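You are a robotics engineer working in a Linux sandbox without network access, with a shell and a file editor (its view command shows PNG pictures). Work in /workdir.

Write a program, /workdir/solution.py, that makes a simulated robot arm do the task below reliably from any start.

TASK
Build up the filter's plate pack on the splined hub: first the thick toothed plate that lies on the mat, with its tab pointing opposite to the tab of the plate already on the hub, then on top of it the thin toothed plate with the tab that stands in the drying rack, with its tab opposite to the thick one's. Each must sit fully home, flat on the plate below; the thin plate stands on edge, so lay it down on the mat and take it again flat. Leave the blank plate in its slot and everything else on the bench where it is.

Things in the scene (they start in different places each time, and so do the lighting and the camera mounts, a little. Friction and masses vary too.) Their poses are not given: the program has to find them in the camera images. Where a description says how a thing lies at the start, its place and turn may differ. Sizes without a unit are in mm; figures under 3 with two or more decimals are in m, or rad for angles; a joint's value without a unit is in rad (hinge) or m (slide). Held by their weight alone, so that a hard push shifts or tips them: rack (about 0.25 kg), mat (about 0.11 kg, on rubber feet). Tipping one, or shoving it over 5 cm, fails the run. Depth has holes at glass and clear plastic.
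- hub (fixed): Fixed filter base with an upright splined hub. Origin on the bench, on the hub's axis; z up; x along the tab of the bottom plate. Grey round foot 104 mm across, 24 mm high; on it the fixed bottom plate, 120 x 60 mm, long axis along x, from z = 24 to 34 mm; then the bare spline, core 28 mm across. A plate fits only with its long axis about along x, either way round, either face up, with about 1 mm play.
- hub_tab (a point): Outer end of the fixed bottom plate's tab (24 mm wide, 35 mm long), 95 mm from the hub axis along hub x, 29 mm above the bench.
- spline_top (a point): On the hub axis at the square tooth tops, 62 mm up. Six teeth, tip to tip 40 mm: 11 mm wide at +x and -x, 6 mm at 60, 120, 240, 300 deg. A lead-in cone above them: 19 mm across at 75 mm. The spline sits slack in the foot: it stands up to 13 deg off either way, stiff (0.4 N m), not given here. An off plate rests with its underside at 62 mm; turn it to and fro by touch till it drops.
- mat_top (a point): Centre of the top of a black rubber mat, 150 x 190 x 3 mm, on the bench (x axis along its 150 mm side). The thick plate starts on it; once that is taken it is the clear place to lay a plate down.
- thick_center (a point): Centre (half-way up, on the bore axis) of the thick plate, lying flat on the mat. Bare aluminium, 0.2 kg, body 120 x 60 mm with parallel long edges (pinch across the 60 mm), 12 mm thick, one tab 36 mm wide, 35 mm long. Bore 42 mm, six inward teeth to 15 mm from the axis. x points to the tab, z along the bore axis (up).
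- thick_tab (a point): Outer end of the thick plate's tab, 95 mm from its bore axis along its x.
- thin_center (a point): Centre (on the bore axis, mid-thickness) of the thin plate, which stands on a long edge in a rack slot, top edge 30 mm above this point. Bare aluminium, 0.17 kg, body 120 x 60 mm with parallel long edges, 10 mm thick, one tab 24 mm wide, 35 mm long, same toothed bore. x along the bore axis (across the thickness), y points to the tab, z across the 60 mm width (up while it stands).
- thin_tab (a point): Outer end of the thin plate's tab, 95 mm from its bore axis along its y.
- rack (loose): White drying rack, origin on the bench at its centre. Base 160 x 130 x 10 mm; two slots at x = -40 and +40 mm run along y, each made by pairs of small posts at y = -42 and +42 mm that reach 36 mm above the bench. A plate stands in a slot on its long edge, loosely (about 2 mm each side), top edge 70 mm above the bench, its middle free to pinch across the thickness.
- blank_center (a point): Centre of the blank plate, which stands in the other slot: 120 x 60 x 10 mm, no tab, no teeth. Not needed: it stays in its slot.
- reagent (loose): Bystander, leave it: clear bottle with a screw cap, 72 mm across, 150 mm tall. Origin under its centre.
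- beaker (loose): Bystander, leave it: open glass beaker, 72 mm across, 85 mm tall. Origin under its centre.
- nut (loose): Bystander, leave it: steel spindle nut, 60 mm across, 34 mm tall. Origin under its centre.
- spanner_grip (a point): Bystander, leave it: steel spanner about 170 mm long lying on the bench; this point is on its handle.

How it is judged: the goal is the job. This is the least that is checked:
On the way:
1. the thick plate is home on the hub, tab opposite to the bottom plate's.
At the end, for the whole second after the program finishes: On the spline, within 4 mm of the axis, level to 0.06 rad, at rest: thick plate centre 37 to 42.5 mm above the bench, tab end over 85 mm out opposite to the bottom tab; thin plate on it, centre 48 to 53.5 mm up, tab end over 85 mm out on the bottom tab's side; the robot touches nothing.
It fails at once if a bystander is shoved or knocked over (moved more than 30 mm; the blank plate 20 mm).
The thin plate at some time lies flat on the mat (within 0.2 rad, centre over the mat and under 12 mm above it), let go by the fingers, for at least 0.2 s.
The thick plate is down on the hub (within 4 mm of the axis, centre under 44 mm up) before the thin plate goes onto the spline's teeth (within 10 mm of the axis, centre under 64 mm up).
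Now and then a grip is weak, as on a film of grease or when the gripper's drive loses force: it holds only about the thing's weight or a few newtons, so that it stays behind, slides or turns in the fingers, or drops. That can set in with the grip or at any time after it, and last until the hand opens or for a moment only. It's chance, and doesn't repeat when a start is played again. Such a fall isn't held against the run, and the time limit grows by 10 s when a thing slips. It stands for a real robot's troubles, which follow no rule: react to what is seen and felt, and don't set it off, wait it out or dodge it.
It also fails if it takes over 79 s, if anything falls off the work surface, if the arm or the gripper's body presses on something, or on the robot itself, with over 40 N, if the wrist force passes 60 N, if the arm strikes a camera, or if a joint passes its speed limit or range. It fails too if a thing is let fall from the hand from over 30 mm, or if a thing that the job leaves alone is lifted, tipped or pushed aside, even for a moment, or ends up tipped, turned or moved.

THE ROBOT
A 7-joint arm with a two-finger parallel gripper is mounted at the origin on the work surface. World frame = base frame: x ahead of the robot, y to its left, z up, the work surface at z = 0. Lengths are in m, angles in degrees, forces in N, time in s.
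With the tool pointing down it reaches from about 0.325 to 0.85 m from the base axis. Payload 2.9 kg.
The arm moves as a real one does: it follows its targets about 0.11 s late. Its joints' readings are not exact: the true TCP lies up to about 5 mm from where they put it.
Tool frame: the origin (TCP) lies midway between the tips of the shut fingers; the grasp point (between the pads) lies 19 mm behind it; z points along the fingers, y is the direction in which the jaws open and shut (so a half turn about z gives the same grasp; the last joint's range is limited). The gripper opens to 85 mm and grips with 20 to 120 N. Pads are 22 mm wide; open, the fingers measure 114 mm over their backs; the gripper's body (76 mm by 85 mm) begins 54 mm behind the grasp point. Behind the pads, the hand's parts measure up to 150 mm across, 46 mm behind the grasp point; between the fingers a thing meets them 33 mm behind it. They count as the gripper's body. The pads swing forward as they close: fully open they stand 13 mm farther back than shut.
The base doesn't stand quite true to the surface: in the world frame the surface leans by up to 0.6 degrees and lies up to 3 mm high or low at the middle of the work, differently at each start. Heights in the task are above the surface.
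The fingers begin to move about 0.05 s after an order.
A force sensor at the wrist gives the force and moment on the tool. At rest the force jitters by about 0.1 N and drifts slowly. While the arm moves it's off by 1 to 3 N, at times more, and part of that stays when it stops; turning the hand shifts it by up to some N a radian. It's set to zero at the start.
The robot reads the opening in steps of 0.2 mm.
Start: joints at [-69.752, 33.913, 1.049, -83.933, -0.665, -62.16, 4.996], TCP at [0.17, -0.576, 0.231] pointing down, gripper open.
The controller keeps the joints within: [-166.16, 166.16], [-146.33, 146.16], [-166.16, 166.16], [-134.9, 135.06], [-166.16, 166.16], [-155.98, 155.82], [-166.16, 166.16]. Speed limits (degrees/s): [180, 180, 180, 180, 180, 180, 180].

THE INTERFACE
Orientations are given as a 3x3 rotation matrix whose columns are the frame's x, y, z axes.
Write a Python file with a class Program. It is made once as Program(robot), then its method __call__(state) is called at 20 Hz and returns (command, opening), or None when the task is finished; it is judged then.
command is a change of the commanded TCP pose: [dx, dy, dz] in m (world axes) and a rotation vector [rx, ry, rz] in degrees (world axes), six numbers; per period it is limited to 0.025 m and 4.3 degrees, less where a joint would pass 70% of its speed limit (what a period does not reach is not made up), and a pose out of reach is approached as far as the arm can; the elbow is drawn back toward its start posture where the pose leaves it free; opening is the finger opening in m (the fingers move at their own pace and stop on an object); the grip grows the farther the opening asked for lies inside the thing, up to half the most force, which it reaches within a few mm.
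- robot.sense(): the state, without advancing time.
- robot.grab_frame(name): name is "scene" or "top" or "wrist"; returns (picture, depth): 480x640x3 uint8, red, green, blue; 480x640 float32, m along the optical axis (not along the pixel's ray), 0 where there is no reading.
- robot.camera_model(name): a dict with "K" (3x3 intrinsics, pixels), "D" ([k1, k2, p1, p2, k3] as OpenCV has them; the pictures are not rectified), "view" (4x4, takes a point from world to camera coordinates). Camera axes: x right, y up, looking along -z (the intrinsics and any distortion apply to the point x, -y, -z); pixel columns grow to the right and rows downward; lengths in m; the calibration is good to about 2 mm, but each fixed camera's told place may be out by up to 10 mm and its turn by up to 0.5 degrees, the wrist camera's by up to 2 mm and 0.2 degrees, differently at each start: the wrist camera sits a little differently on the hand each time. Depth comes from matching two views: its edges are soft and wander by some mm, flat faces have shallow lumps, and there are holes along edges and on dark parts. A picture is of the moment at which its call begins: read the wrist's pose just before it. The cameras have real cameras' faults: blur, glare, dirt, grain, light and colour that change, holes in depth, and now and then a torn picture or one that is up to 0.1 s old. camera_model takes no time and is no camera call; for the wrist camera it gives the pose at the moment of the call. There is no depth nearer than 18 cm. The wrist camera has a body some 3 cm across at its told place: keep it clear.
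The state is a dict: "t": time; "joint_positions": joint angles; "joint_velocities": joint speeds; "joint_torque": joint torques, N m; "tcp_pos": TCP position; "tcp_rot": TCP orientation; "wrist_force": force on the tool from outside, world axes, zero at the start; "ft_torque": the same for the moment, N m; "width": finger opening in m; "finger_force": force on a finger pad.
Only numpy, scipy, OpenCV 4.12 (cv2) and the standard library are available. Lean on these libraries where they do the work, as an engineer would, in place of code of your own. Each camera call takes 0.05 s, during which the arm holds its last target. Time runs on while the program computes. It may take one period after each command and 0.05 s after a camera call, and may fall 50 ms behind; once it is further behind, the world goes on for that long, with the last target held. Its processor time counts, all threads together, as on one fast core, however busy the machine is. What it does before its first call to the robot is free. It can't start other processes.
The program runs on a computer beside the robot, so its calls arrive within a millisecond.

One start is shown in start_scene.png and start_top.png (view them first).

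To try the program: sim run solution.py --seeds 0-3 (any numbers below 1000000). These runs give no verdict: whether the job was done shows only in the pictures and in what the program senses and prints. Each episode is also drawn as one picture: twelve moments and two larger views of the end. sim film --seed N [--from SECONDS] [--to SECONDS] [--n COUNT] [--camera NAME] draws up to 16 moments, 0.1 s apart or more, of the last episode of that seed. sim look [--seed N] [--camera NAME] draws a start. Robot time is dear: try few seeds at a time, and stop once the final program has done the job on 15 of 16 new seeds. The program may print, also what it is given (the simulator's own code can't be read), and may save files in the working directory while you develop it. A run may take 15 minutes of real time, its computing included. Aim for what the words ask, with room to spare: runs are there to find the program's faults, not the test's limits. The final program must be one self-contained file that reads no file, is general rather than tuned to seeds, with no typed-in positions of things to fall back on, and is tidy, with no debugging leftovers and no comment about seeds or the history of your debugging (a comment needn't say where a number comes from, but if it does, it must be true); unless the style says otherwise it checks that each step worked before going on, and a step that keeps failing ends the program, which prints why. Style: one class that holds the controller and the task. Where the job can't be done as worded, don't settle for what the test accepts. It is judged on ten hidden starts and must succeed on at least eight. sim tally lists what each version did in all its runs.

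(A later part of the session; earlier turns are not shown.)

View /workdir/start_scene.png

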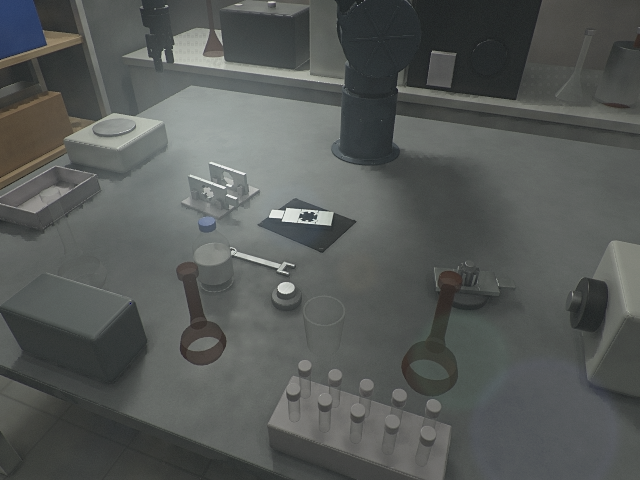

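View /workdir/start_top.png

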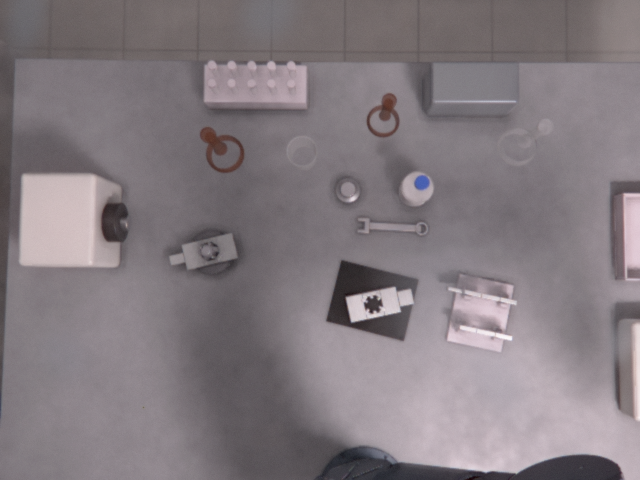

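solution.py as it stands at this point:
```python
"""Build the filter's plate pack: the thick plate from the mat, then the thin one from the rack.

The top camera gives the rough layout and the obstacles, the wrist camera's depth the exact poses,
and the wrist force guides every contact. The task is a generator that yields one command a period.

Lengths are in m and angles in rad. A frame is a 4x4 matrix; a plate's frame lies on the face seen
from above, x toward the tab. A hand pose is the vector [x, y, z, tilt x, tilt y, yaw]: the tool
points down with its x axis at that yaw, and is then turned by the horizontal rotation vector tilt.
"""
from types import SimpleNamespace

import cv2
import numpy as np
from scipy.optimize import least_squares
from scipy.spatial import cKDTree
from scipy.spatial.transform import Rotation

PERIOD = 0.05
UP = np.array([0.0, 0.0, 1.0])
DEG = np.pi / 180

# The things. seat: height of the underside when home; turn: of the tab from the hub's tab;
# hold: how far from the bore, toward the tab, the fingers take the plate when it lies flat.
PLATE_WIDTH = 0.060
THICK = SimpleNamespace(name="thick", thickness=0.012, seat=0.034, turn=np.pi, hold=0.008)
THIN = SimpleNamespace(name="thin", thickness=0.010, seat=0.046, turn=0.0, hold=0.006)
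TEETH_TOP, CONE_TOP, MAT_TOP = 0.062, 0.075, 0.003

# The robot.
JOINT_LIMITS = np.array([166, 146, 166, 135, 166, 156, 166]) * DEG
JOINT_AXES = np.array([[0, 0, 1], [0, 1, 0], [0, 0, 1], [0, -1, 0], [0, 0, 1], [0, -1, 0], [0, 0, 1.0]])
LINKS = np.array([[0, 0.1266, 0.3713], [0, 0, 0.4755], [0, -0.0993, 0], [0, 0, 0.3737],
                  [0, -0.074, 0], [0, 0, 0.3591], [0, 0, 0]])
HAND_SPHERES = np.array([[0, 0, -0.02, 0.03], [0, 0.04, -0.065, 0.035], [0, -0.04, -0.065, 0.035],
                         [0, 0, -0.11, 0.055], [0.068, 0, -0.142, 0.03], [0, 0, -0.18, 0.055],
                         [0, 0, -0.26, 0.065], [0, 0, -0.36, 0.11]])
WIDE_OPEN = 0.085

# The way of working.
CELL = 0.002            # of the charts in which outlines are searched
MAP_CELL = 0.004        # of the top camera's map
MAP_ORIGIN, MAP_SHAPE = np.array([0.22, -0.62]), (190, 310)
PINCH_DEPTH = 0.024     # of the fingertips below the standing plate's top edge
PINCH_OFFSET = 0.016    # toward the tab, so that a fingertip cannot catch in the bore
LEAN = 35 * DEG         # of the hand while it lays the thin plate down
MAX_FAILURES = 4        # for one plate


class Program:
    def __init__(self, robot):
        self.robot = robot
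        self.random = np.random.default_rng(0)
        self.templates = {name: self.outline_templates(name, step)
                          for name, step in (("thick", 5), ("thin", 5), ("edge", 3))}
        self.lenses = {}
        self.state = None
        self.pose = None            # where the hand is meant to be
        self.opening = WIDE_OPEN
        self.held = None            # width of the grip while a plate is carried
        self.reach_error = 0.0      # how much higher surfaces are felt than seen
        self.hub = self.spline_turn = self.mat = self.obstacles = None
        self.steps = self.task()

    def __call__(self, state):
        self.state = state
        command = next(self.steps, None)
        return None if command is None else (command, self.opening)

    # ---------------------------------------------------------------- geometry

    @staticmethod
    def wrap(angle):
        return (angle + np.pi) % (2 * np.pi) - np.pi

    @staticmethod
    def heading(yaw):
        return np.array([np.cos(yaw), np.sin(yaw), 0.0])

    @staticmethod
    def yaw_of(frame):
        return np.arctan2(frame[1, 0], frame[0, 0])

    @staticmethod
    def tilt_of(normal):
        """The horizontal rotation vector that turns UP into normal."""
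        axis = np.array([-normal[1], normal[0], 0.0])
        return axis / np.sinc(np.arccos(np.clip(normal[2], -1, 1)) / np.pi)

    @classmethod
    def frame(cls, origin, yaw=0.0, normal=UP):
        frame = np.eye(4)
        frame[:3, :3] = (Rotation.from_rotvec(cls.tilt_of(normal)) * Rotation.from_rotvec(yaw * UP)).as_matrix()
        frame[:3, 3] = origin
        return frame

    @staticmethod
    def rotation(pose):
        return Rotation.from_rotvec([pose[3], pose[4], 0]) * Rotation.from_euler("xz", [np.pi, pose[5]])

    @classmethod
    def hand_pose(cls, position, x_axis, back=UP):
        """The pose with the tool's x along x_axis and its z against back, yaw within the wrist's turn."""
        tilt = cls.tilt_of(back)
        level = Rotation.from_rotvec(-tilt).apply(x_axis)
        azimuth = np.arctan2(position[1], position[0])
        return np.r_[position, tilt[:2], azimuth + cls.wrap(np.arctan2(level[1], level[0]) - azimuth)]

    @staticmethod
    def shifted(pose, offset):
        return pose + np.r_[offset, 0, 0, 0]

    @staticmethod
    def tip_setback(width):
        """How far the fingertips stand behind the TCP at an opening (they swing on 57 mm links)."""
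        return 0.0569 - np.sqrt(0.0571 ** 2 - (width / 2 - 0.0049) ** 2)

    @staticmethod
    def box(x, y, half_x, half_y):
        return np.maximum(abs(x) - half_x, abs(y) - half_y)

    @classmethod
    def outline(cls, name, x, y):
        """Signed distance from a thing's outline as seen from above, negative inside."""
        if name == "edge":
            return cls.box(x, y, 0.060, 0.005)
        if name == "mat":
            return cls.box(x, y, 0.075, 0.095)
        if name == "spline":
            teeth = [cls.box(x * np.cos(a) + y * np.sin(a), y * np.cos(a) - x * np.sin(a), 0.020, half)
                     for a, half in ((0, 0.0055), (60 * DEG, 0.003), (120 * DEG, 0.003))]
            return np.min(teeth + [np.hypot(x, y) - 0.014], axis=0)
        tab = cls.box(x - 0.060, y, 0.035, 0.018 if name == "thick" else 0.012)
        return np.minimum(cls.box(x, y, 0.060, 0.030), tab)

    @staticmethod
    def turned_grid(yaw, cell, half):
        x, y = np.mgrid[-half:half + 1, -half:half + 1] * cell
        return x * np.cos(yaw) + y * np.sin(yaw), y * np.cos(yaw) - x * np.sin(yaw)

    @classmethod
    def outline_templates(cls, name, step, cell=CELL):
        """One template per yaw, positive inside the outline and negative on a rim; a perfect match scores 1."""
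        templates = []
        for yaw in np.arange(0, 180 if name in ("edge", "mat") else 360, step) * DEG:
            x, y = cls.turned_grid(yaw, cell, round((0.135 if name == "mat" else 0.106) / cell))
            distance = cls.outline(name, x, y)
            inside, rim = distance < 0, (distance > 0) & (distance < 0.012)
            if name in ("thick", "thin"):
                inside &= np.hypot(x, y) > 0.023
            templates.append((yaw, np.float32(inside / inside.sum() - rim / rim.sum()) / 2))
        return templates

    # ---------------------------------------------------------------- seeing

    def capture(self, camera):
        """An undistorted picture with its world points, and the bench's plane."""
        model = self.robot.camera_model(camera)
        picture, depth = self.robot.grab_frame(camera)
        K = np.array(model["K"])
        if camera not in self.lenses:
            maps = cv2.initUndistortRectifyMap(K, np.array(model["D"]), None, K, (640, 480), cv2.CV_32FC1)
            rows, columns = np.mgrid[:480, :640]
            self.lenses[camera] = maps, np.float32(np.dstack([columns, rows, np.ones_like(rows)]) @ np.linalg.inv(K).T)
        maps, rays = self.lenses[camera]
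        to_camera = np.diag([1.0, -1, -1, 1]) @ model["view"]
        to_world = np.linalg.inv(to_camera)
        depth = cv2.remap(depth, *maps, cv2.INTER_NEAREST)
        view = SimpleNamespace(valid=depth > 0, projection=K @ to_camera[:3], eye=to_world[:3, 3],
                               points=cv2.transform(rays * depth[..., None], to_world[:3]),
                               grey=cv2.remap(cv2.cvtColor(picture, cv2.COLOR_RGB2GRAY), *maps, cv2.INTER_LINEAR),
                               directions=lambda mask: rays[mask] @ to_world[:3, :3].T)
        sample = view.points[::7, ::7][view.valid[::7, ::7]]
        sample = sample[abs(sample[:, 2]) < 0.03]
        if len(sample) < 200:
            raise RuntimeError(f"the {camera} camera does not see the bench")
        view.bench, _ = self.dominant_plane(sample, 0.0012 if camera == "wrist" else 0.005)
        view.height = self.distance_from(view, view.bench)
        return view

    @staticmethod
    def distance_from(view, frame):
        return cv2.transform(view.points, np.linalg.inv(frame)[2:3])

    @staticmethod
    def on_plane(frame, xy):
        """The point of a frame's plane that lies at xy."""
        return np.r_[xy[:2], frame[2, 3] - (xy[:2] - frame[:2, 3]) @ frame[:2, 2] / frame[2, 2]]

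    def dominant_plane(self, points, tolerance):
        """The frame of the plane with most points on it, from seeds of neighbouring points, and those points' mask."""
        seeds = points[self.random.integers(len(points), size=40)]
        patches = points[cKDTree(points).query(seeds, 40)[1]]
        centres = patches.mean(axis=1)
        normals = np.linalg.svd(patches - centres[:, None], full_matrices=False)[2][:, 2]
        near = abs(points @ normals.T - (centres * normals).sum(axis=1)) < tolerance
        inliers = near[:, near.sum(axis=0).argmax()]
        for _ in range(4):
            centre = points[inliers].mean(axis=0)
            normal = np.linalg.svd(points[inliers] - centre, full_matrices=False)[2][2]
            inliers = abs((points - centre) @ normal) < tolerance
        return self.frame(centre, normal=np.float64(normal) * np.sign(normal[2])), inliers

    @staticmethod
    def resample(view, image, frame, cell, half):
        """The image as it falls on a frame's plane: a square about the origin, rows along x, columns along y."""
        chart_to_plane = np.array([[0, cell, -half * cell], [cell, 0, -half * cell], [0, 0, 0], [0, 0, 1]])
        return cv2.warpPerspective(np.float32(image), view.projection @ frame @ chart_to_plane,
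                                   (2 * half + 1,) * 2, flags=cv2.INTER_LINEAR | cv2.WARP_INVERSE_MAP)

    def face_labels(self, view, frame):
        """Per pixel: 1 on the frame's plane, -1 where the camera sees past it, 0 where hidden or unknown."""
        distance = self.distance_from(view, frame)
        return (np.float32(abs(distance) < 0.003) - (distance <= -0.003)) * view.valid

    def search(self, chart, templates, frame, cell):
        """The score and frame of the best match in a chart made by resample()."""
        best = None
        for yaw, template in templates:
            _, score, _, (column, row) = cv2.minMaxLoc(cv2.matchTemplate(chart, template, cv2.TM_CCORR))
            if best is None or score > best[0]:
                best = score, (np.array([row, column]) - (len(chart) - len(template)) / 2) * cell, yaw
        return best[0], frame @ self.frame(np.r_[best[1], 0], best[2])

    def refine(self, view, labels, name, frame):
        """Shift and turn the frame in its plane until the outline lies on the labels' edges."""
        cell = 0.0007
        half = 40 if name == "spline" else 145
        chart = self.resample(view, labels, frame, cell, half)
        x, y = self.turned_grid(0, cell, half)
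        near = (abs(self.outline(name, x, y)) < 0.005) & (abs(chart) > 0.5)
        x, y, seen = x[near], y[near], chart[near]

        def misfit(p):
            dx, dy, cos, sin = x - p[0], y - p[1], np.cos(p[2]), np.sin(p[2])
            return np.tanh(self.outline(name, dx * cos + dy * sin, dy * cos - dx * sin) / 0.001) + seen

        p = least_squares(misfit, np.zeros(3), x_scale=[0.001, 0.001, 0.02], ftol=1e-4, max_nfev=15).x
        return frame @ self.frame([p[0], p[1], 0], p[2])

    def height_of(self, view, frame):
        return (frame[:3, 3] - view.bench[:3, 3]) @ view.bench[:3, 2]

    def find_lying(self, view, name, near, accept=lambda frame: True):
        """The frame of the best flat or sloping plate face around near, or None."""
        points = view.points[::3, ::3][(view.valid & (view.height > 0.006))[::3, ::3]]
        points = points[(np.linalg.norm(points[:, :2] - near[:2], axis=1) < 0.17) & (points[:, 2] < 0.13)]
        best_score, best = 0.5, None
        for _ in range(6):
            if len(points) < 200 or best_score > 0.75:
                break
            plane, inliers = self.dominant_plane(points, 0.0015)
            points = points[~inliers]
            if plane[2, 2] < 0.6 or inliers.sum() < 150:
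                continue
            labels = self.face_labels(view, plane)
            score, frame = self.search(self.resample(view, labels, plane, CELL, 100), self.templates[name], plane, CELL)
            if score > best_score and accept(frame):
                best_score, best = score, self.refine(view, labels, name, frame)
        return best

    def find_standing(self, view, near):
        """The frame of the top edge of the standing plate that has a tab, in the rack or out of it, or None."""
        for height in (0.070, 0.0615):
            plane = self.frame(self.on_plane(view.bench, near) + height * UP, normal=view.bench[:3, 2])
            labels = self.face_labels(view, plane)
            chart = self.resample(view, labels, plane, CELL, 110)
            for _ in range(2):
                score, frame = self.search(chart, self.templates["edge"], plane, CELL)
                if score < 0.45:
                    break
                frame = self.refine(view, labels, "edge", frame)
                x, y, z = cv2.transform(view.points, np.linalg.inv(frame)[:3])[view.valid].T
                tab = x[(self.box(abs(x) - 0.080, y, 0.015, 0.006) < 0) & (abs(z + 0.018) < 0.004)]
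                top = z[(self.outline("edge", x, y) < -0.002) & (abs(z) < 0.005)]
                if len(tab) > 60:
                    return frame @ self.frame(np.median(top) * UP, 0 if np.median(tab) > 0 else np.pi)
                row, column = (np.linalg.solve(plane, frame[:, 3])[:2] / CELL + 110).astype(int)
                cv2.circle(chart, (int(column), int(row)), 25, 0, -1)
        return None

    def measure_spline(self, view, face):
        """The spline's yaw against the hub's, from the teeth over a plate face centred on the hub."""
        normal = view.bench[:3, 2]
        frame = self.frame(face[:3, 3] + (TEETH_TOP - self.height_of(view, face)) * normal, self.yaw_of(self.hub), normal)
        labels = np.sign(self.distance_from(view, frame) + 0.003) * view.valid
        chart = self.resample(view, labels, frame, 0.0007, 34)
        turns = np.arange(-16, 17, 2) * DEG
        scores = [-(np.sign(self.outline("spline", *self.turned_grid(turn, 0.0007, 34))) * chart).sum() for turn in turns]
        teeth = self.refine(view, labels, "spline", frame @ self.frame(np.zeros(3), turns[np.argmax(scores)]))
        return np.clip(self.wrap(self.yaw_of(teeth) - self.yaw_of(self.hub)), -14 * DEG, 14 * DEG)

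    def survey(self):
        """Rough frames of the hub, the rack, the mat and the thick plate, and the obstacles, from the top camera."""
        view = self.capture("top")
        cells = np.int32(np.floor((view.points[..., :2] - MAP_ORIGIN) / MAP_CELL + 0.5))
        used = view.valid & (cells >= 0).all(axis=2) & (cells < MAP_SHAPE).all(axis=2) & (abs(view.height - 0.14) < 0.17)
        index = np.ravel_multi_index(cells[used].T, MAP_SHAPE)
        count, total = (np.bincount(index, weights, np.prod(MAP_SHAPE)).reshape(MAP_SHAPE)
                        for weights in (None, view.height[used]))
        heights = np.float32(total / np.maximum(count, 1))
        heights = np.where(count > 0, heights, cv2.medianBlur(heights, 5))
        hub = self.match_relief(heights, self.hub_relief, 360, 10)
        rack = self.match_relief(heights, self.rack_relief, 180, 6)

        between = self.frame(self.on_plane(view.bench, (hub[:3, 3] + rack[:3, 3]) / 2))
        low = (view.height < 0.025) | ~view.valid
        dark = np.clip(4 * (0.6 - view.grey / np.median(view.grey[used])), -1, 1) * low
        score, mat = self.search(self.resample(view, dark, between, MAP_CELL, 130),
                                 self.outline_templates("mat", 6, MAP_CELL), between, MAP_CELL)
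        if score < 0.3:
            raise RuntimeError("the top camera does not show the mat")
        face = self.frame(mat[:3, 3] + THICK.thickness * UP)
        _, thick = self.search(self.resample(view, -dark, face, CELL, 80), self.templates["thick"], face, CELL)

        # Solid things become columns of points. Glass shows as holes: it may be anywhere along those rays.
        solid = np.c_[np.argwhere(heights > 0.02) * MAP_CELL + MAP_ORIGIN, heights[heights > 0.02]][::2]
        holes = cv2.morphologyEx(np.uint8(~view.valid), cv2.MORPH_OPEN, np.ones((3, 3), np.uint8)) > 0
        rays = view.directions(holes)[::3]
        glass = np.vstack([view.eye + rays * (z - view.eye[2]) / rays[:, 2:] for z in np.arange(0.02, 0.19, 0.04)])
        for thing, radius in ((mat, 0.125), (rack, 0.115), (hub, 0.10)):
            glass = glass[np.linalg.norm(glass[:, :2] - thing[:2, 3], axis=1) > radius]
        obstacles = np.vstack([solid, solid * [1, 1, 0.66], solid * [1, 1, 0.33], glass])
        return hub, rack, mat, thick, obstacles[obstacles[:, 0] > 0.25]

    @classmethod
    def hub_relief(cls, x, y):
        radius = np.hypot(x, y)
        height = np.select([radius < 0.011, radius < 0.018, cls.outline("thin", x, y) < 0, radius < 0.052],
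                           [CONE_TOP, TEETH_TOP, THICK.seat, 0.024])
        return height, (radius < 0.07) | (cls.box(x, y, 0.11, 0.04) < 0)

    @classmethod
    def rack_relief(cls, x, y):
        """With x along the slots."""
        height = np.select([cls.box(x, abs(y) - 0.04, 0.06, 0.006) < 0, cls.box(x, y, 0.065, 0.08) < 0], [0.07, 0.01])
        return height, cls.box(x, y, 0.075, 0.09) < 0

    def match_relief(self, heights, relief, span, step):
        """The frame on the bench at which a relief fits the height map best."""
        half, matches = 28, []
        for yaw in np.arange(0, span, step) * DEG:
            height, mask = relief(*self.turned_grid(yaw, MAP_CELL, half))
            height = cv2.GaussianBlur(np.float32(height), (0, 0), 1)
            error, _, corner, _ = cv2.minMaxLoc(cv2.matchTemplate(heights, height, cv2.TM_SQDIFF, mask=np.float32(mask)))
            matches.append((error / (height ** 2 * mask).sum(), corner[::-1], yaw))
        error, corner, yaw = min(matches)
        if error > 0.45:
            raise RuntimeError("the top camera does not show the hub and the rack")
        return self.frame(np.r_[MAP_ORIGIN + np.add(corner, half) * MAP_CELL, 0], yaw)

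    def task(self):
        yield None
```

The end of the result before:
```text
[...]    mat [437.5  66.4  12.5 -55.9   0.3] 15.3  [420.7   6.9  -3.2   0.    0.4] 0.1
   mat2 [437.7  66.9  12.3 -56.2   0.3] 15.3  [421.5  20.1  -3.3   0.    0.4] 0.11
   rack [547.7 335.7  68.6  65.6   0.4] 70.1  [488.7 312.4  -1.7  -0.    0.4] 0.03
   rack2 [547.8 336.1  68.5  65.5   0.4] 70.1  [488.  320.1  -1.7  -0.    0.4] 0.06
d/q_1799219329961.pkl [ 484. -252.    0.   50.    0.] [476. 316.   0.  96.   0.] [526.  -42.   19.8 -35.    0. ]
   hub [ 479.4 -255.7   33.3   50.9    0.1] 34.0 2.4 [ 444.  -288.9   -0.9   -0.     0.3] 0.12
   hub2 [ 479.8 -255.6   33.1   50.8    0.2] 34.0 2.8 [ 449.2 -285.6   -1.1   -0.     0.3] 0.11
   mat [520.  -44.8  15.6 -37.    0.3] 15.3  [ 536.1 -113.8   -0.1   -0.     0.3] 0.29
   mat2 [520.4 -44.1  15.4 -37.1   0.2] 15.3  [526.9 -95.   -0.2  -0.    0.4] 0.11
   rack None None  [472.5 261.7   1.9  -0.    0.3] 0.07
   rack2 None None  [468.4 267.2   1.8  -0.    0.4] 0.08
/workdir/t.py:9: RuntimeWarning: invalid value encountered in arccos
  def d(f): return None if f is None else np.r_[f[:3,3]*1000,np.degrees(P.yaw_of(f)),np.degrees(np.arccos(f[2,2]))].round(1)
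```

```bash
cd /workdir; python3 - <<'E'
s=open('solution.py').read()
s=s[:s.index("    def task(self):")]
s=s.replace('''        """Shift and turn the frame in its plane until the outline lies on the labels' edges."""''','''        """Shift and turn the frame in its plane onto the labels' edges; also the share of labels that disagree."""''')
s=s.replace('''        p = least_squares(misfit, np.zeros(3), x_scale=[0.001, 0.001, 0.02], ftol=1e-4, max_nfev=15).x
        return frame @ self.frame([p[0], p[1], 0], p[2])''','''        if len(seen) < 50:
            return frame, 1.0
        fit = least_squares(misfit, np.zeros(3), x_scale=[0.001, 0.001, 0.02], ftol=1e-4, max_nfev=15)
        return frame @ self.frame([fit.x[0], fit.x[1], 0], fit.x[2]), np.mean(abs(fit.fun) > 1.2)''')
s=s.replace('''                best_score, best = score, self.refine(view, labels, name, frame)
''','''                frame, wrong = self.refine(view, labels, name, frame)
                if wrong < 0.13:
                    best_score, best = score, frame
''')
s=s.replace('frame = self.refine(view, labels, "edge", frame)','frame, _ = self.refine(view, labels, "edge", frame)').replace('teeth = self.refine(view','teeth, _ = self.refine(view')
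s=s.replace('''heights[heights > 0.02]][::2]
''','''heights[heights > 0.02]][::2]
        solid = solid[(solid[:, 2] > 0.03) | (np.linalg.norm(solid[:, :2] - thick[:2, 3], axis=1) > 0.1)]
''')
s=s.replace('''        self.held = None            # width of the grip while a plate is carried
''','''        self.grip = None            # how the plate is held, while it is
        self.whereabouts = None     # where the plate in work is thought to be
''')
s+='''    # ---------------------------------------------------------------- the arm

    @staticmethod
    def kinematics(joints):
        """The TCP's position and rotation, and the Jacobian."""
        position, rotation, origins, axes = np.zeros(3), np.eye(3), [], []
        for turn, axis, link in zip(Rotation.from_rotvec(JOINT_AXES * joints[:, None]).as_matrix(), JOINT_AXES, LINKS):
            origins.append(position)
            axes.append(rotation @ axis)
            rotation = rotation @ turn
            position = position + rotation @ link
        return position, rotation * [-1, -1, 1], np.c_[np.cross(axes, position - origins), axes].T

    def joint_margin(self, target):
        """The least room left to a joint limit, or to the wrist's singularity, on the way to a pose."""
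        joints, margin = self.state["joint_positions"] * DEG, np.inf
        for share in np.r_[np.linspace(0.1, 1, 10), 1]:
            pose = self.pose + share * (target - self.pose)
            position, rotation, jacobian = self.kinematics(joints)
            turn = Rotation.from_matrix(self.rotation(pose).as_matrix() @ rotation.T).as_rotvec()
            joints = joints + np.linalg.pinv(jacobian) @ np.r_[pose[:3] - position, turn]
            margin = min(margin, (JOINT_LIMITS - abs(joints)).min(), -joints[5])
        return margin

    def wrist_margin(self, position, x_axis):
        """About how far the last joint stays from its limit with the hand pointing down."""
        turn = self.wrap(np.arctan2(position[1], position[0]) - np.arctan2(x_axis[1], x_axis[0]) + 7 * DEG)
        return JOINT_LIMITS[6] - abs(turn)

    def clearance(self, pose):
        centres = pose[:3] + self.rotation(pose).apply(HAND_SPHERES[:, :3])
        return (self.obstacles.query(centres)[0] - HAND_SPHERES[:, 3]).min()

    def twist(self, pose):
        return np.r_[pose[:3] - self.pose[:3], (self.rotation(pose) * self.rotation(self.pose).inv()).as_rotvec()]

    def command(self, pose, correction=0.0):
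        """One period's command, leading to pose. A plate that has left the fingers ends the step."""
        if self.grip is not None:
            self.whereabouts = self.frame(self.state["tcp_pos"] * [1, 1, 0], self.pose[5])
            if self.state["width"] < self.grip.width - 0.004:
                self.grip = None
                raise RuntimeError("the plate slipped out of the fingers")
        twist = self.twist(pose) + correction
        self.pose = pose
        return np.r_[twist[:3], twist[3:] / DEG]

    def wait(self, seconds):
        for _ in range(round(seconds / PERIOD)):
            yield self.command(self.pose)

    def move(self, *waypoints, speed=0.45, acceleration=1.5, overlap=0.35):
        """Run smoothly through waypoints: each leg sets off before the last one has ended."""
        origin = self.pose
        legs = np.diff([origin, *waypoints], axis=0)
        lengths, angles = np.linalg.norm(legs[:, :3], axis=1), np.linalg.norm(legs[:, 3:], axis=1)
        durations = np.max([1.5 * lengths / speed, np.sqrt(6 * lengths / acceleration),
                            1.5 * angles / (100 * DEG), np.sqrt(6 * angles / (400 * DEG))], axis=0) + PERIOD
        starts = np.r_[0, np.cumsum(durations[:-1] - overlap * np.minimum(durations[:-1], durations[1:]))]

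        def along(time):
            share = np.clip((time - starts) / durations, 0, 1)
            return origin + (share ** 2 * (3 - 2 * share)) @ legs

        clock, rest = 0.0, self.state["wrist_force"]
        while clock < starts[-1] + durations[-1]:
            twist = self.twist(along(clock + PERIOD))
            joint_steps = np.linalg.pinv(self.kinematics(self.state["joint_positions"] * DEG)[2]) @ twist
            clock += PERIOD / max(1, np.linalg.norm(twist[:3]) / 0.023, np.linalg.norm(twist[3:]) / (4.1 * DEG),
                                  abs(joint_steps).max() / (110 * DEG * PERIOD))
            yield self.command(along(clock))
            if np.linalg.norm(self.state["wrist_force"] - rest) > 22:
                self.pose, back = self.shifted(self.pose, -3 * twist[:3]), -3 * twist[:3]
                yield np.r_[back.clip(-0.014, 0.014), 0, 0, 0]
                raise RuntimeError("the hand ran into something")

    def settle(self, tolerance=0.001):
        """Let the arm catch up, and trim the command until it stands where it is meant to."""
        yield from self.wait(0.2)
        for _ in range(20):
            error = np.r_[self.pose[:3] - self.state["tcp_pos"],
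                          (self.rotation(self.pose) * Rotation.from_matrix(self.state["tcp_rot"]).inv()).as_rotvec()]
            if np.linalg.norm(error[:3]) < tolerance and np.linalg.norm(error[3:]) < 7 * tolerance:
                return
            yield self.command(self.pose, 0.25 * error.clip(-0.02, 0.02))
        if np.linalg.norm(error[:3]) > 0.005:
            raise RuntimeError("the arm does not reach its target")

    def travel(self, target, below=0.0, **pace):
        """Go to a pose over whatever stands on the way. What is carried hangs down by below."""
        route = np.linspace(self.pose, target, 13)
        inner = route[np.linalg.norm(route[:, :2], axis=1).argmin()].copy()
        radius = np.linalg.norm(inner[:2])
        detour = radius < min(0.36, np.linalg.norm(route[[0, -1], :2], axis=1).min() - 0.01)
        if detour:
            inner[:2] *= 0.39 / radius
            route = np.vstack([np.linspace(self.pose, inner, 9), np.linspace(inner, target, 9)])
        passed = cKDTree(route[:, :2]).query(self.obstacles.data[:, :2], distance_upper_bound=0.105)[0] < np.inf
        height = min(self.obstacles.data[passed, 2].max(initial=0.025) + below + 0.022, 0.25)
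        if np.linalg.norm(target[:2] - self.pose[:2]) < 0.06:
            height = min(height, max(self.pose[2], target[2]))
        waypoints = [self.pose] * int(self.pose[2] < height - 0.002) + [inner] * int(detour) + [target]
        waypoints = [self.shifted(pose, max(height - pose[2], 0) * UP) for pose in waypoints]
        yield from self.move(*waypoints, *[target] * int(target[2] < height), **pace)

    def rest_force(self):
        """Wait a moment and return the mean wrist force and moment."""
        samples = []
        for _ in range(3):
            yield self.command(self.pose)
            samples.append(np.r_[self.state["wrist_force"], self.state["ft_torque"]])
        return np.mean(samples, axis=0)

    def touch_down(self, reach, force=2.5):
        """Sink until something pushes back, and return the TCP's height there."""
        rest = (yield from self.rest_force())[2]
        floor = self.pose[2] - reach
        while self.state["wrist_force"][2] - rest < force:
            if self.pose[2] < floor:
                raise RuntimeError("nothing was felt where the surface should be")
            yield self.command(self.shifted(self.pose, -0.014 * PERIOD * UP))
        height = self.state["tcp_pos"][2]
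        yield self.command(np.r_[self.pose[:2], height, self.pose[3:]])
        return height

    def close_on(self, width):
        """Close the fingers on a plate of this width and return the opening at which they stopped."""
        while self.opening > width - 0.010:
            self.opening -= 0.004
            yield self.command(self.pose)
        self.opening = max(self.opening, 0.0)
        yield from self.wait(0.3)
        if abs(self.state["width"] - width) > 0.0035:
            raise RuntimeError(f"the fingers closed to {self.state['width'] * 1000:.0f} mm, not on the plate")
        return self.state["width"]

    def let_go(self, opening):
        self.grip = None
        while self.opening < opening:
            self.opening = min(self.opening + 0.005, opening)
            yield self.command(self.pose)
        yield from self.wait(0.15)

    def look(self, place, x_axis, height):
        """A wrist view from above place, with the TCP at height and the fingers out of the way."""
        self.opening = WIDE_OPEN
        yield from self.travel(self.hand_pose(np.r_[place[:2], height] - (0.01 + 0.16 * height) * x_axis, x_axis))
        yield from self.wait(0.4)
        return self.capture("wrist")

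    # ---------------------------------------------------------------- the task

    def task(self):
        x_axis = self.state["tcp_rot"][:, 0]
        self.pose = self.hand_pose(self.state["tcp_pos"], x_axis, -self.state["tcp_rot"][:, 2])
        try:
            rack, thick = yield from self.persist("finding the hub", self.find_hub)
            for plate, place in ((THICK, thick), (THIN, rack)):
                self.whereabouts = place
                progress = SimpleNamespace(on_mat=plate is THICK, in_rack=plate is THIN, unsure=False)
                yield from self.persist(f"fitting the {plate.name} plate", self.fit, plate, progress)
            print("Both plates are home.")
        except RuntimeError as error:
            print(f"Stopped: {error}")

    def persist(self, name, step, *arguments):
        for _ in range(MAX_FAILURES):
            try:
                return (yield from step(*arguments))
            except RuntimeError as error:
                reason = error
                print(f"{self.state['t']:.1f} s, {name}: {reason}")
                yield np.zeros(6)
        raise RuntimeError(f"{name} failed {MAX_FAILURES} times, last because {reason}")

    def find_hub(self):
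        """Survey the bench once and measure the hub from close by. Returns the rack's and the thick plate's rough frames."""
        if self.layout is None:
            self.layout = self.survey()
        hub, rack, self.mat, thick, obstacles = self.layout
        self.hub, self.obstacles = hub, cKDTree(obstacles, balanced_tree=False)
        view = yield from self.look(hub[:3, 3], -self.grip_side(THICK, thick) * hub[:3, 0], 0.135)
        face = self.find_lying(view, "thin", hub[:3, 3], lambda frame: abs(self.height_of(view, frame) - THICK.seat) < 0.004)
        if face is None:
            raise RuntimeError("the wrist camera does not show the hub")
        normal = view.bench[:3, 2]
        self.hub = self.frame(face[:3, 3] - THICK.seat * normal, self.yaw_of(face), normal)
        self.spline_turn = self.measure_spline(view, face)
        return rack, thick

    def grip_margins(self, plate, face):
        """For the tool's x toward and against the tab: the wrist's room, at the plate and on the hub."""
        tab = self.heading(self.yaw_of(self.hub) + plate.turn)
        return {side: min(self.wrist_margin(face[:3, 3], side * face[:3, 0]),
                          self.wrist_margin(self.hub[:3, 3], side * tab) - 10 * DEG) for side in (1, -1)}

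    def grip_side(self, plate, face):
        """The way round to take a lying plate: the nearer one, unless the wrist would run short of room."""
        margins = self.grip_margins(plate, face)
        return max(margins, key=lambda side: min(margins[side], 25 * DEG)
                   - 0.02 * abs(self.hand_pose(face[:3, 3], side * face[:3, 0])[5] - self.pose[5]))

    def nearest_side(self, frame):
        return max((1, -1), key=lambda side: min(self.wrist_margin(frame[:3, 3], side * frame[:3, 0]), 25 * DEG)
                   - 0.02 * abs(self.hand_pose(frame[:3, 3], side * frame[:3, 0])[5] - self.pose[5]))

    def off_axis(self, point):
        return np.linalg.norm(np.linalg.solve(self.hub, np.r_[point, 1])[:2])

    def fit(self, plate, progress):
        """Look where the plate is and do what that calls for, until it is seen to be home."""
        if self.grip is not None:
            yield from self.put_on_mat()
        for _ in range(6):
            view, face, standing = yield from self.locate(plate, progress)
            progress.in_rack, progress.unsure = standing, True
            level = face[:3, 2] @ view.bench[:3, 2] > np.cos(0.04)
            height = self.height_of(view, face)
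            on_hub = not standing and self.off_axis(face[:3, 3]) < 0.008
            if on_hub and level and abs(height - plate.seat - plate.thickness) < 0.0015:
                if abs(self.wrap(self.yaw_of(face) - self.yaw_of(self.hub) - plate.turn)) < 6 * DEG:
                    self.spline_turn = self.measure_spline(view, face)
                    return
            x, y = np.linalg.solve(self.mat, face[:, 3])[:2]
            progress.on_mat |= not standing and height < 0.018 and self.outline("mat", x, y) < -0.015
            if standing:
                yield from self.pinch(face)
                progress.in_rack = False
                yield from self.lay_down()
            else:
                yield from self.take(plate, view, face)
                yield from self.thread(on_hub) if progress.on_mat else self.put_on_mat()
            progress.unsure = False
        raise RuntimeError("the plate is still not home")

    def locate(self, plate, progress):
        """Find the plate near its whereabouts. Returns the view, its frame, and whether it stands on edge."""
        def not_under_it(frame):
            return self.off_axis(frame[:3, 3]) > 0.04 or self.height_of(view, frame) > plate.seat + 0.004 or frame[2, 2] < 0.99

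        if self.state["tcp_pos"][2] < 0.09 and progress.unsure:
            yield from self.let_go(min(self.state["width"] + 0.014, WIDE_OPEN))
            yield from self.move(self.shifted(self.pose, self.rotation(self.pose).apply([0, 0, -0.06])))
        guess = self.whereabouts
        rough = progress.unsure or progress.in_rack
        x_axis = self.heading(self.yaw_of(guess)) * (self.nearest_side(guess) if rough else self.grip_side(plate, guess))
        first = 0.21 if rough else guess[2, 3] + 0.09
        for offset, height in ((0, first), (0, 0.26), (0.08, 0.26), (-0.08, 0.26)):
            place = guess[:3, 3] + offset * x_axis
            view = yield from self.look(place, x_axis, height)
            face = self.find_standing(view, place) if plate is THIN and rough else None
            standing = face is not None
            if not standing:
                face = self.find_lying(view, plate.name, place, not_under_it)
            if face is not None:
                self.whereabouts = face
                return view, face, standing
        raise RuntimeError("the plate is nowhere to be seen")

    def take(self, plate, view, face):
        """Grip a lying plate across its width, the fingertips just short of its underside."""
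        resting = self.height_of(view, face) < plate.thickness + MAT_TOP + 0.003
        if resting or face[:3, 2] @ view.bench[:3, 2] > np.cos(0.03):
            face = self.frame(face[:3, 3], self.yaw_of(face), view.bench[:3, 2])
        tab, normal = face[:3, 0], face[:3, 2]
        x, y, z = cv2.transform(view.points, np.linalg.inv(face)[:3])[view.valid].T
        beside = x[(abs(abs(y) - 0.044) < 0.010) & (z > 0.002 - plate.thickness)]
        hold = min((plate.hold, 0.02, -0.01, 0.035, -0.03), key=lambda at: np.sum(abs(beside - at) < 0.014) // 40)
        side, opening = self.grip_side(plate, face), 0.076
        underside = face[:3, 3] + hold * tab + (self.reach_error - plate.thickness) * normal

        def tips_at(height, width):
            return self.hand_pose(underside + (height - self.tip_setback(width)) * normal, side * tab, normal)

        self.opening = opening
        hover = tips_at(plate.thickness + 0.012, opening)
        yield from self.travel(hover)
        yield from self.settle()
        if resting:
            yield from self.move(tips_at(0.006, opening), speed=0.08)
            felt = (yield from self.touch_down(0.014)) - tips_at(0, opening)[2]
            if felt > 0.006:
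                raise RuntimeError("the fingers met something above the plate's underside")
            self.reach_error += felt
            underside = underside + felt * normal
        yield from self.move(tips_at(0.0015, PLATE_WIDTH), speed=0.05)
        yield from self.settle(0.0008)
        width = yield from self.close_on(PLATE_WIDTH)
        to_tcp = self.state["tcp_pos"] - underside
        self.grip = SimpleNamespace(plate=plate, width=width, side=side, flat=True,
                                    along=hold + to_tcp @ tab, above=to_tcp @ normal)

    def holding_at(self, point, tab, normal):
        """The hand pose that puts the held plate's underside, at its bore, on point."""
        grip = self.grip
        return self.hand_pose(point + grip.along * tab + grip.above * normal, grip.side * tab, normal)

    def put_on_mat(self):
        """Set the held plate down on the mat and let go."""
        if not self.grip.flat:
            return (yield from self.lay_down())
        tab = self.grip.side * self.heading(self.pose[5])
        if self.wrist_margin(self.mat[:3, 3], self.grip.side * tab) < 20 * DEG:
            tab = self.grip.side * UP[[2, 1, 0]]
        if self.off_axis(self.pose[:3]) < 0.05:
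            yield from self.move(np.r_[self.pose[:2], max(self.pose[2], CONE_TOP + 0.015), self.pose[3:]], speed=0.05)
        yield from self.travel(self.holding_at(np.r_[self.mat[:2, 3], 0.03], tab, UP), below=0.01)
        yield from self.settle(0.002)
        yield from self.touch_down(0.045, 4.0)
        yield from self.let_go(0.076)
        self.whereabouts = self.frame(self.pose[:3] * [1, 1, 0] + 0.015 * UP, np.arctan2(tab[1], tab[0]))

    def thread(self, already_on):
        """Lower the held plate over the spline, turn it to the hub's line, press it home and let go."""
        plate, normal = self.grip.plate, self.hub[:3, 2]
        origin = self.hub[:3, 3] + self.reach_error * normal
        yaw = self.yaw_of(self.hub) + plate.turn

        def pose():
            tab = self.frame(origin, yaw + turn, normal)[:3, 0]
            return self.holding_at(origin + height * normal, tab, normal)

        def felt_height():
            return (self.state["tcp_pos"] - origin) @ normal - self.grip.above

        turn, height = self.spline_turn, CONE_TOP + 0.008
        facing = self.wrap(self.pose[5] + (self.grip.side < 0) * np.pi - yaw)
        if already_on and abs(facing) < 25 * DEG and self.pose[3:5] @ self.pose[3:5] < (3 * DEG) ** 2:
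            turn, height = facing, felt_height()
            origin = origin + self.pose[:3] - pose()[:3]
        else:
            if already_on:
                yield from self.move(np.r_[self.pose[:2], CONE_TOP + 0.015, self.pose[3:]], speed=0.05)
            yield from self.travel(pose(), below=0.005, speed=0.35)
            yield from self.settle()
        rest = yield from self.rest_force()

        start, blocked, sweep, first_turn = self.state["t"], 0, 0.0, turn
        while True:
            force, reached = self.state["wrist_force"] - rest[:3], felt_height()
            side = force - (force @ normal) * normal
            origin = origin + (side * max(1 - 1.0 / max(np.linalg.norm(side), 1e-6), 0) * 4e-5).clip(-0.0005, 0.0005)
            engaged = reached < TEETH_TOP - 0.005
            free = reached > CONE_TOP + 0.003 or plate.seat + 0.008 < reached < TEETH_TOP - 0.004
            height += np.clip((force @ normal - 6) * (2e-4 if free else 1.1e-4), -0.0012, 0.0006) if force @ normal < 2.5 \\
                else np.clip((force @ normal - 6) * 4e-5, -0.0003, 0.0008)
            blocked = blocked + 1 if force @ normal > 3.5 else 0
            if engaged:
                turn -= np.clip(turn, -0.8 * DEG, 0.8 * DEG)
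                if blocked >= 4 and turn == 0 and reached < plate.seat + 0.003:
                    break
            elif blocked >= 3 and reached < TEETH_TOP + 0.003:
                sweep += PERIOD
                turn = first_turn + min(4 + 3.5 * sweep, 17) * DEG * np.sin(2 * np.pi * (np.sqrt(1 + 1.6 * sweep) - 1))
            if self.state["t"] - start > 11 or (blocked > 30 and reached > TEETH_TOP + 0.003):
                raise RuntimeError(f"the plate sticks with its underside {reached * 1000:.0f} mm up")
            yield self.command(pose())
        yield from self.let_go(0.076)
        self.whereabouts = self.frame(origin + (plate.seat + plate.thickness) * normal, yaw)

    def pinch(self, edge):
        """Grip the standing plate across its thickness and lift it clear."""
        side, tab, normal = self.nearest_side(edge), edge[:3, 0], edge[:3, 2]
        top = edge[:3, 3] + PINCH_OFFSET * tab + self.reach_error * normal
        self.opening = 0.032
        yield from self.travel(self.hand_pose(top + 0.015 * normal, side * tab, normal))
        yield from self.settle()
        yield from self.move(self.hand_pose(top - PINCH_DEPTH * normal, side * tab, normal), speed=0.1)
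        yield from self.settle(0.0008)
        width = yield from self.close_on(THIN.thickness)
        self.grip = SimpleNamespace(plate=THIN, width=width, side=side, flat=False)
        yield from self.move(self.shifted(self.pose, 0.04 * normal), speed=0.1)

    def leaning_pose(self, pivot, lean, x_axis, reach, slope, opening):
        """The hand leaning toward lean, the lower fingertip at reach from the pivot on a line of this slope."""
        back = np.cos(LEAN) * UP + np.sin(LEAN) * lean
        across = np.sin(LEAN) * UP - np.cos(LEAN) * lean
        tip = pivot + reach * (np.cos(slope) * lean + np.sin(slope) * UP)
        return self.hand_pose(tip + across * opening / 2 - back * self.tip_setback(opening), x_axis, back)

    def plan_lay_down(self):
        """Choose the way to lean that keeps the hand clear, the joints in range and the turns short."""
        options = []
        for azimuth in np.arange(0, 360, 15) * DEG:
            lean = self.heading(azimuth)
            for x_axis in (np.cross(UP, lean), np.cross(lean, UP)):
                tab = self.grip.side * x_axis
                for shift in (0.0, 0.025):
                    centre = np.r_[self.mat[:2, 3], 0.0] - shift * lean - 0.008 * tab
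                    face = self.frame(centre, np.arctan2(tab[1], tab[0]))
                    pivot = centre + PINCH_OFFSET * tab - 0.03 * lean + MAT_TOP * UP
                    last = self.leaning_pose(pivot, lean, x_axis, 0.075, 9 * DEG, 0.028)
                    on_hub = self.hand_pose(self.hub[:3, 3], self.grip.side * self.hub[:3, 0])
                    score = (min(self.clearance(last), 0.035) / 0.004 - 20 * shift
                             + min(max(self.grip_margins(THIN, face).values()), 20 * DEG) / (4 * DEG)
                             - 0.5 * abs(last[5] - self.pose[5]) - 0.5 * abs(on_hub[5] - last[5]))
                    options.append((score, last, pivot, lean, x_axis, face))
        best_score, best = -np.inf, None
        for score, last, *plan in sorted(options, key=lambda option: -option[0]):
            if score <= best_score:
                break
            score -= max(15 * DEG - self.joint_margin(last), 0) / (2 * DEG)
            if score > best_score:
                best_score, best = score, plan
        return best

    def lay_down(self):
        """Set the pinched plate's lower edge on the mat, aslant, and lower the rest on one fingertip."""
        pivot, lean, x_axis, face = self.plan_lay_down()
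        reach, slope = PLATE_WIDTH - PINCH_DEPTH, np.pi / 2 - LEAN
        hover = self.leaning_pose(pivot + 0.014 * UP, lean, x_axis, reach, slope, THIN.thickness)
        upright = np.r_[hover[:2], 0.085, 0, 0, hover[5]]
        yield from self.travel(upright, below=reach, speed=0.35)
        yield from self.move(hover, speed=0.2)
        yield from self.settle(0.0015)
        height = yield from self.touch_down(0.028)
        pivot = pivot + (height - hover[2] + 0.014) * UP
        self.grip, self.whereabouts = None, self.frame(face[:3, 3] + 0.013 * UP, self.yaw_of(face))

        # Reach, slope and opening: loosen, draw back to the plate's rim, swing down, slip out.
        stages = [(reach, slope, THIN.thickness), (reach, slope - 2 * DEG, 0.016), (0.051, slope - 5 * DEG, 0.020),
                  (0.052, 14 * DEG, 0.028), (0.075, 10 * DEG, 0.028)]
        for begin, end, periods in zip(stages, stages[1:], (6, 8, 14, 4)):
            for stage in np.linspace(begin, end, periods + 1)[1:]:
                self.opening = stage[2]
                yield self.command(self.leaning_pose(pivot, lean, x_axis, *stage))
        yield from self.wait(0.15)
        yield from self.move(self.shifted(self.pose, 0.04 * UP))
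'''
s=s.replace("self.hub = self.spline_turn = self.mat = self.obstacles = None","self.layout = self.hub = self.spline_turn = self.mat = self.obstacles = None")
open('solution.py','w').write(s)
E
cat > devtail.py <<'E'

import pickle, time, traceback, inspect
Base = Program
def _d(f): return None if f is None else np.r_[f[:3,3]*1000,np.degrees(Base.yaw_of(f)),np.degrees(np.arccos(min(1,f[2,2])))].round(1).tolist()
class Program(Base):
    def __init__(s, robot):
        s.log=[]; s.frames=[]; s.last=None; s.id=int(time.time()*1e6)%10**10
        class R:
            camera_model=staticmethod(robot.camera_model)
            def grab_frame(_,n):
                m=robot.camera_model(n); f=robot.grab_frame(n); s.frames.append((s.state['t'],n,f,m,s.state)); return f
        super().__init__(R())
    def stack(s):
        g=s.steps; o=[]
        while g is not None: o.append(g.__name__); g=g.gi_yieldfrom
        return o[2:]
    def __call__(s, st):
        try: c=super().__call__(st)
        except Exception: traceback.print_exc(file=__import__('sys').stdout); c=None
        k=s.stack()
        s.log.append((st,s.pose.copy(),s.opening,k))
        if k[1:2]!=s.last: s.last=k[1:2]; print(f"  [{st['t']:.1f}] {s.last}",end='')
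        if c is None:
            print('\nID',s.id); pickle.dump((s.log,s.frames),open(f'd/r_{s.id}.pkl','wb'))
        return s.inject(c,k,st)
    def inject(s,c,k,st): return c
    def find_lying(s,v,*a):
        f=super().find_lying(v,*a); print('\n   lying',_d(f),None if f is None else round(s.height_of(v,f)*1000,1),'reach',round(s.reach_error*1000,1),end=''); return f
    def find_standing(s,v,*a):
        f=super().find_standing(v,*a); print('\n   standing',_d(f),end=''); return f
    def measure_spline(s,*a):
        f=super().measure_spline(*a); print(' spline',round(f/DEG,1),end=''); return f
    def plan_lay_down(s):
        p=super().plan_lay_down(); l=s.leaning_pose(*p[:3],.075,9*DEG,.028); print(' lean',p[1].round(2),'clear',round(s.clearance(l),3),'margin',round(s.joint_margin(l)/DEG),end=''); return p
E
cat > go.sh <<'E'
cat solution.py devtail.py $2 > dev.py; sim run dev.py --seeds $1
E
cat > lg.py <<'E'
import pickle,sys,glob,numpy as np
from scipy.spatial.transform import Rotation as Ro
np.set_printoptions(precision=1,suppress=True,linewidth=220,floatmode='fixed')
L,F=pickle.load(open(glob.glob(f'd/r_*{sys.argv[1]}.pkl')[0],'rb')); a,b=map(float,sys.argv[2:4]); n=int(sys.argv[4]) if len(sys.argv)>4 else 1
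for st,p,o,k in [l for l in L if a<=l[0]['t']<=b][::n]:
    R=st['tcp_rot']; print(f"{st['t']:.2f}",'/'.join(k[1:]),st['tcp_pos']*1000,(p[:3]-st['tcp_pos'])*1000,f"yaw {np.degrees(p[5]):.1f} {np.degrees(np.arctan2(R[1,0],R[0,0])):.1f}",'F',st['wrist_force'],'M',(st['ft_torque']*100).round().astype(int),f"w {o*1000:.0f} {st['width']*1000:.1f} ff {st['finger_force']:.0f}")
E
sh go.sh 0-1
```

```text
seed 0: ran (59.42 s, 0.92 s of it while the program computed)
  peaks (forces smoothed over 0.04 s; joint_speed as a share of its limit): {'wrist_N': 39.0, 'joint_speed': 0.55}
  printed:
      [0.0] ['look']
       lying [479.5, -256.1, 33.3, 50.6, 0.1] 34.0 reach 0.0 spline 3.7  [2.9] ['locate']
       lying [517.4, -45.0, 15.6, -36.9, 0.4] 15.4 reach 0.0  [5.0] ['take']  [10.5] ['thread']  [18.0] ['locate']
       lying [480.0, -255.7, 45.3, -129.3, 0.2] 46.0 reach 1.6 spline 3.0
       standing [429.8, 304.1, 72.0, 96.5, 0.3]  [21.9] ['pinch'] lean [1. 0. 0.] clear 0.043 margin 34  [26.4] ['lay_down']30.8 s, fitting the thin plate: the arm does not reach its target
      [30.8] [] lean [1. 0. 0.] clear 0.043 margin 60  [30.8] ['put_on_mat']  [36.5] ['locate']
       standing None
       lying [547.3, -61.6, 13.1, 91.7, 2.2] 13.2 reach 1.6  [38.6] ['take']43.8 s, fitting the thin plate: the arm does not reach its target
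      [43.8] []  [43.9] ['locate']
       standing None
       lying [546.8, -62.2, 13.4, 91.6, 0.6] 13.2 reach 1.6  [45.9] ['take']51.0 s, fitting the thin plate: the arm does not reach its target
      [51.0] []  [51.1] ['locate']
       standing None
       lying [547.2, -62.2, 13.3, 91.6, 2.1] 13.1 reach 1.4  [53.1] ['take']58.1 s, fitting the thin plate: the arm does not reach its target
      [58.1] []Stopped: fitting the thin plate failed 4 times, last because the arm does not reach its target
    
    ID 9742193808
seed 1: ran (37.42 s, 0.77 s of it while the program computed)
  peaks (forces smoothed over 0.04 s; joint_speed as a share of its limit): {'wrist_N': 18.1, 'joint_speed': 0.39}
  printed:
      [0.0] ['look']
       lying [567.2, 375.1, 32.1, 125.6, 0.4] 33.9 reach 0.0 spline 6.1  [4.8] ['locate']
       lying [563.6, 105.6, 14.4, -119.1, 0.4] 15.3 reach 0.0  [7.3] ['take']12.6 s, fitting the thick plate: the arm does not reach its target
      [12.6] []  [12.7] ['locate']
       lying [563.7, 105.8, 14.2, -119.0, 0.4] 15.2 reach 0.5  [15.0] ['take']20.6 s, fitting the thick plate: the arm does not reach its target
      [20.6] []  [20.6] ['locate']
       lying [563.7, 105.4, 14.3, -119.0, 0.6] 15.2 reach 0.6  [23.0] ['take']28.5 s, fitting the thick plate: the arm does not reach its target
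      [28.5] []  [28.6] ['locate']
       lying [563.7, 105.5, 14.3, -118.9, 0.8] 15.4 reach 0.5  [30.9] ['take']36.1 s, fitting the thick plate: the arm does not reach its target
      [36.1] []Stopped: fitting the thick plate failed 4 times, last because the arm does not reach its target
    
    ID 9742193920
seed 0 drawn, picture: /workdir/pics/film_14_0.png
seed 1 drawn, picture: /workdir/pics/film_14_1.png
2 run
```

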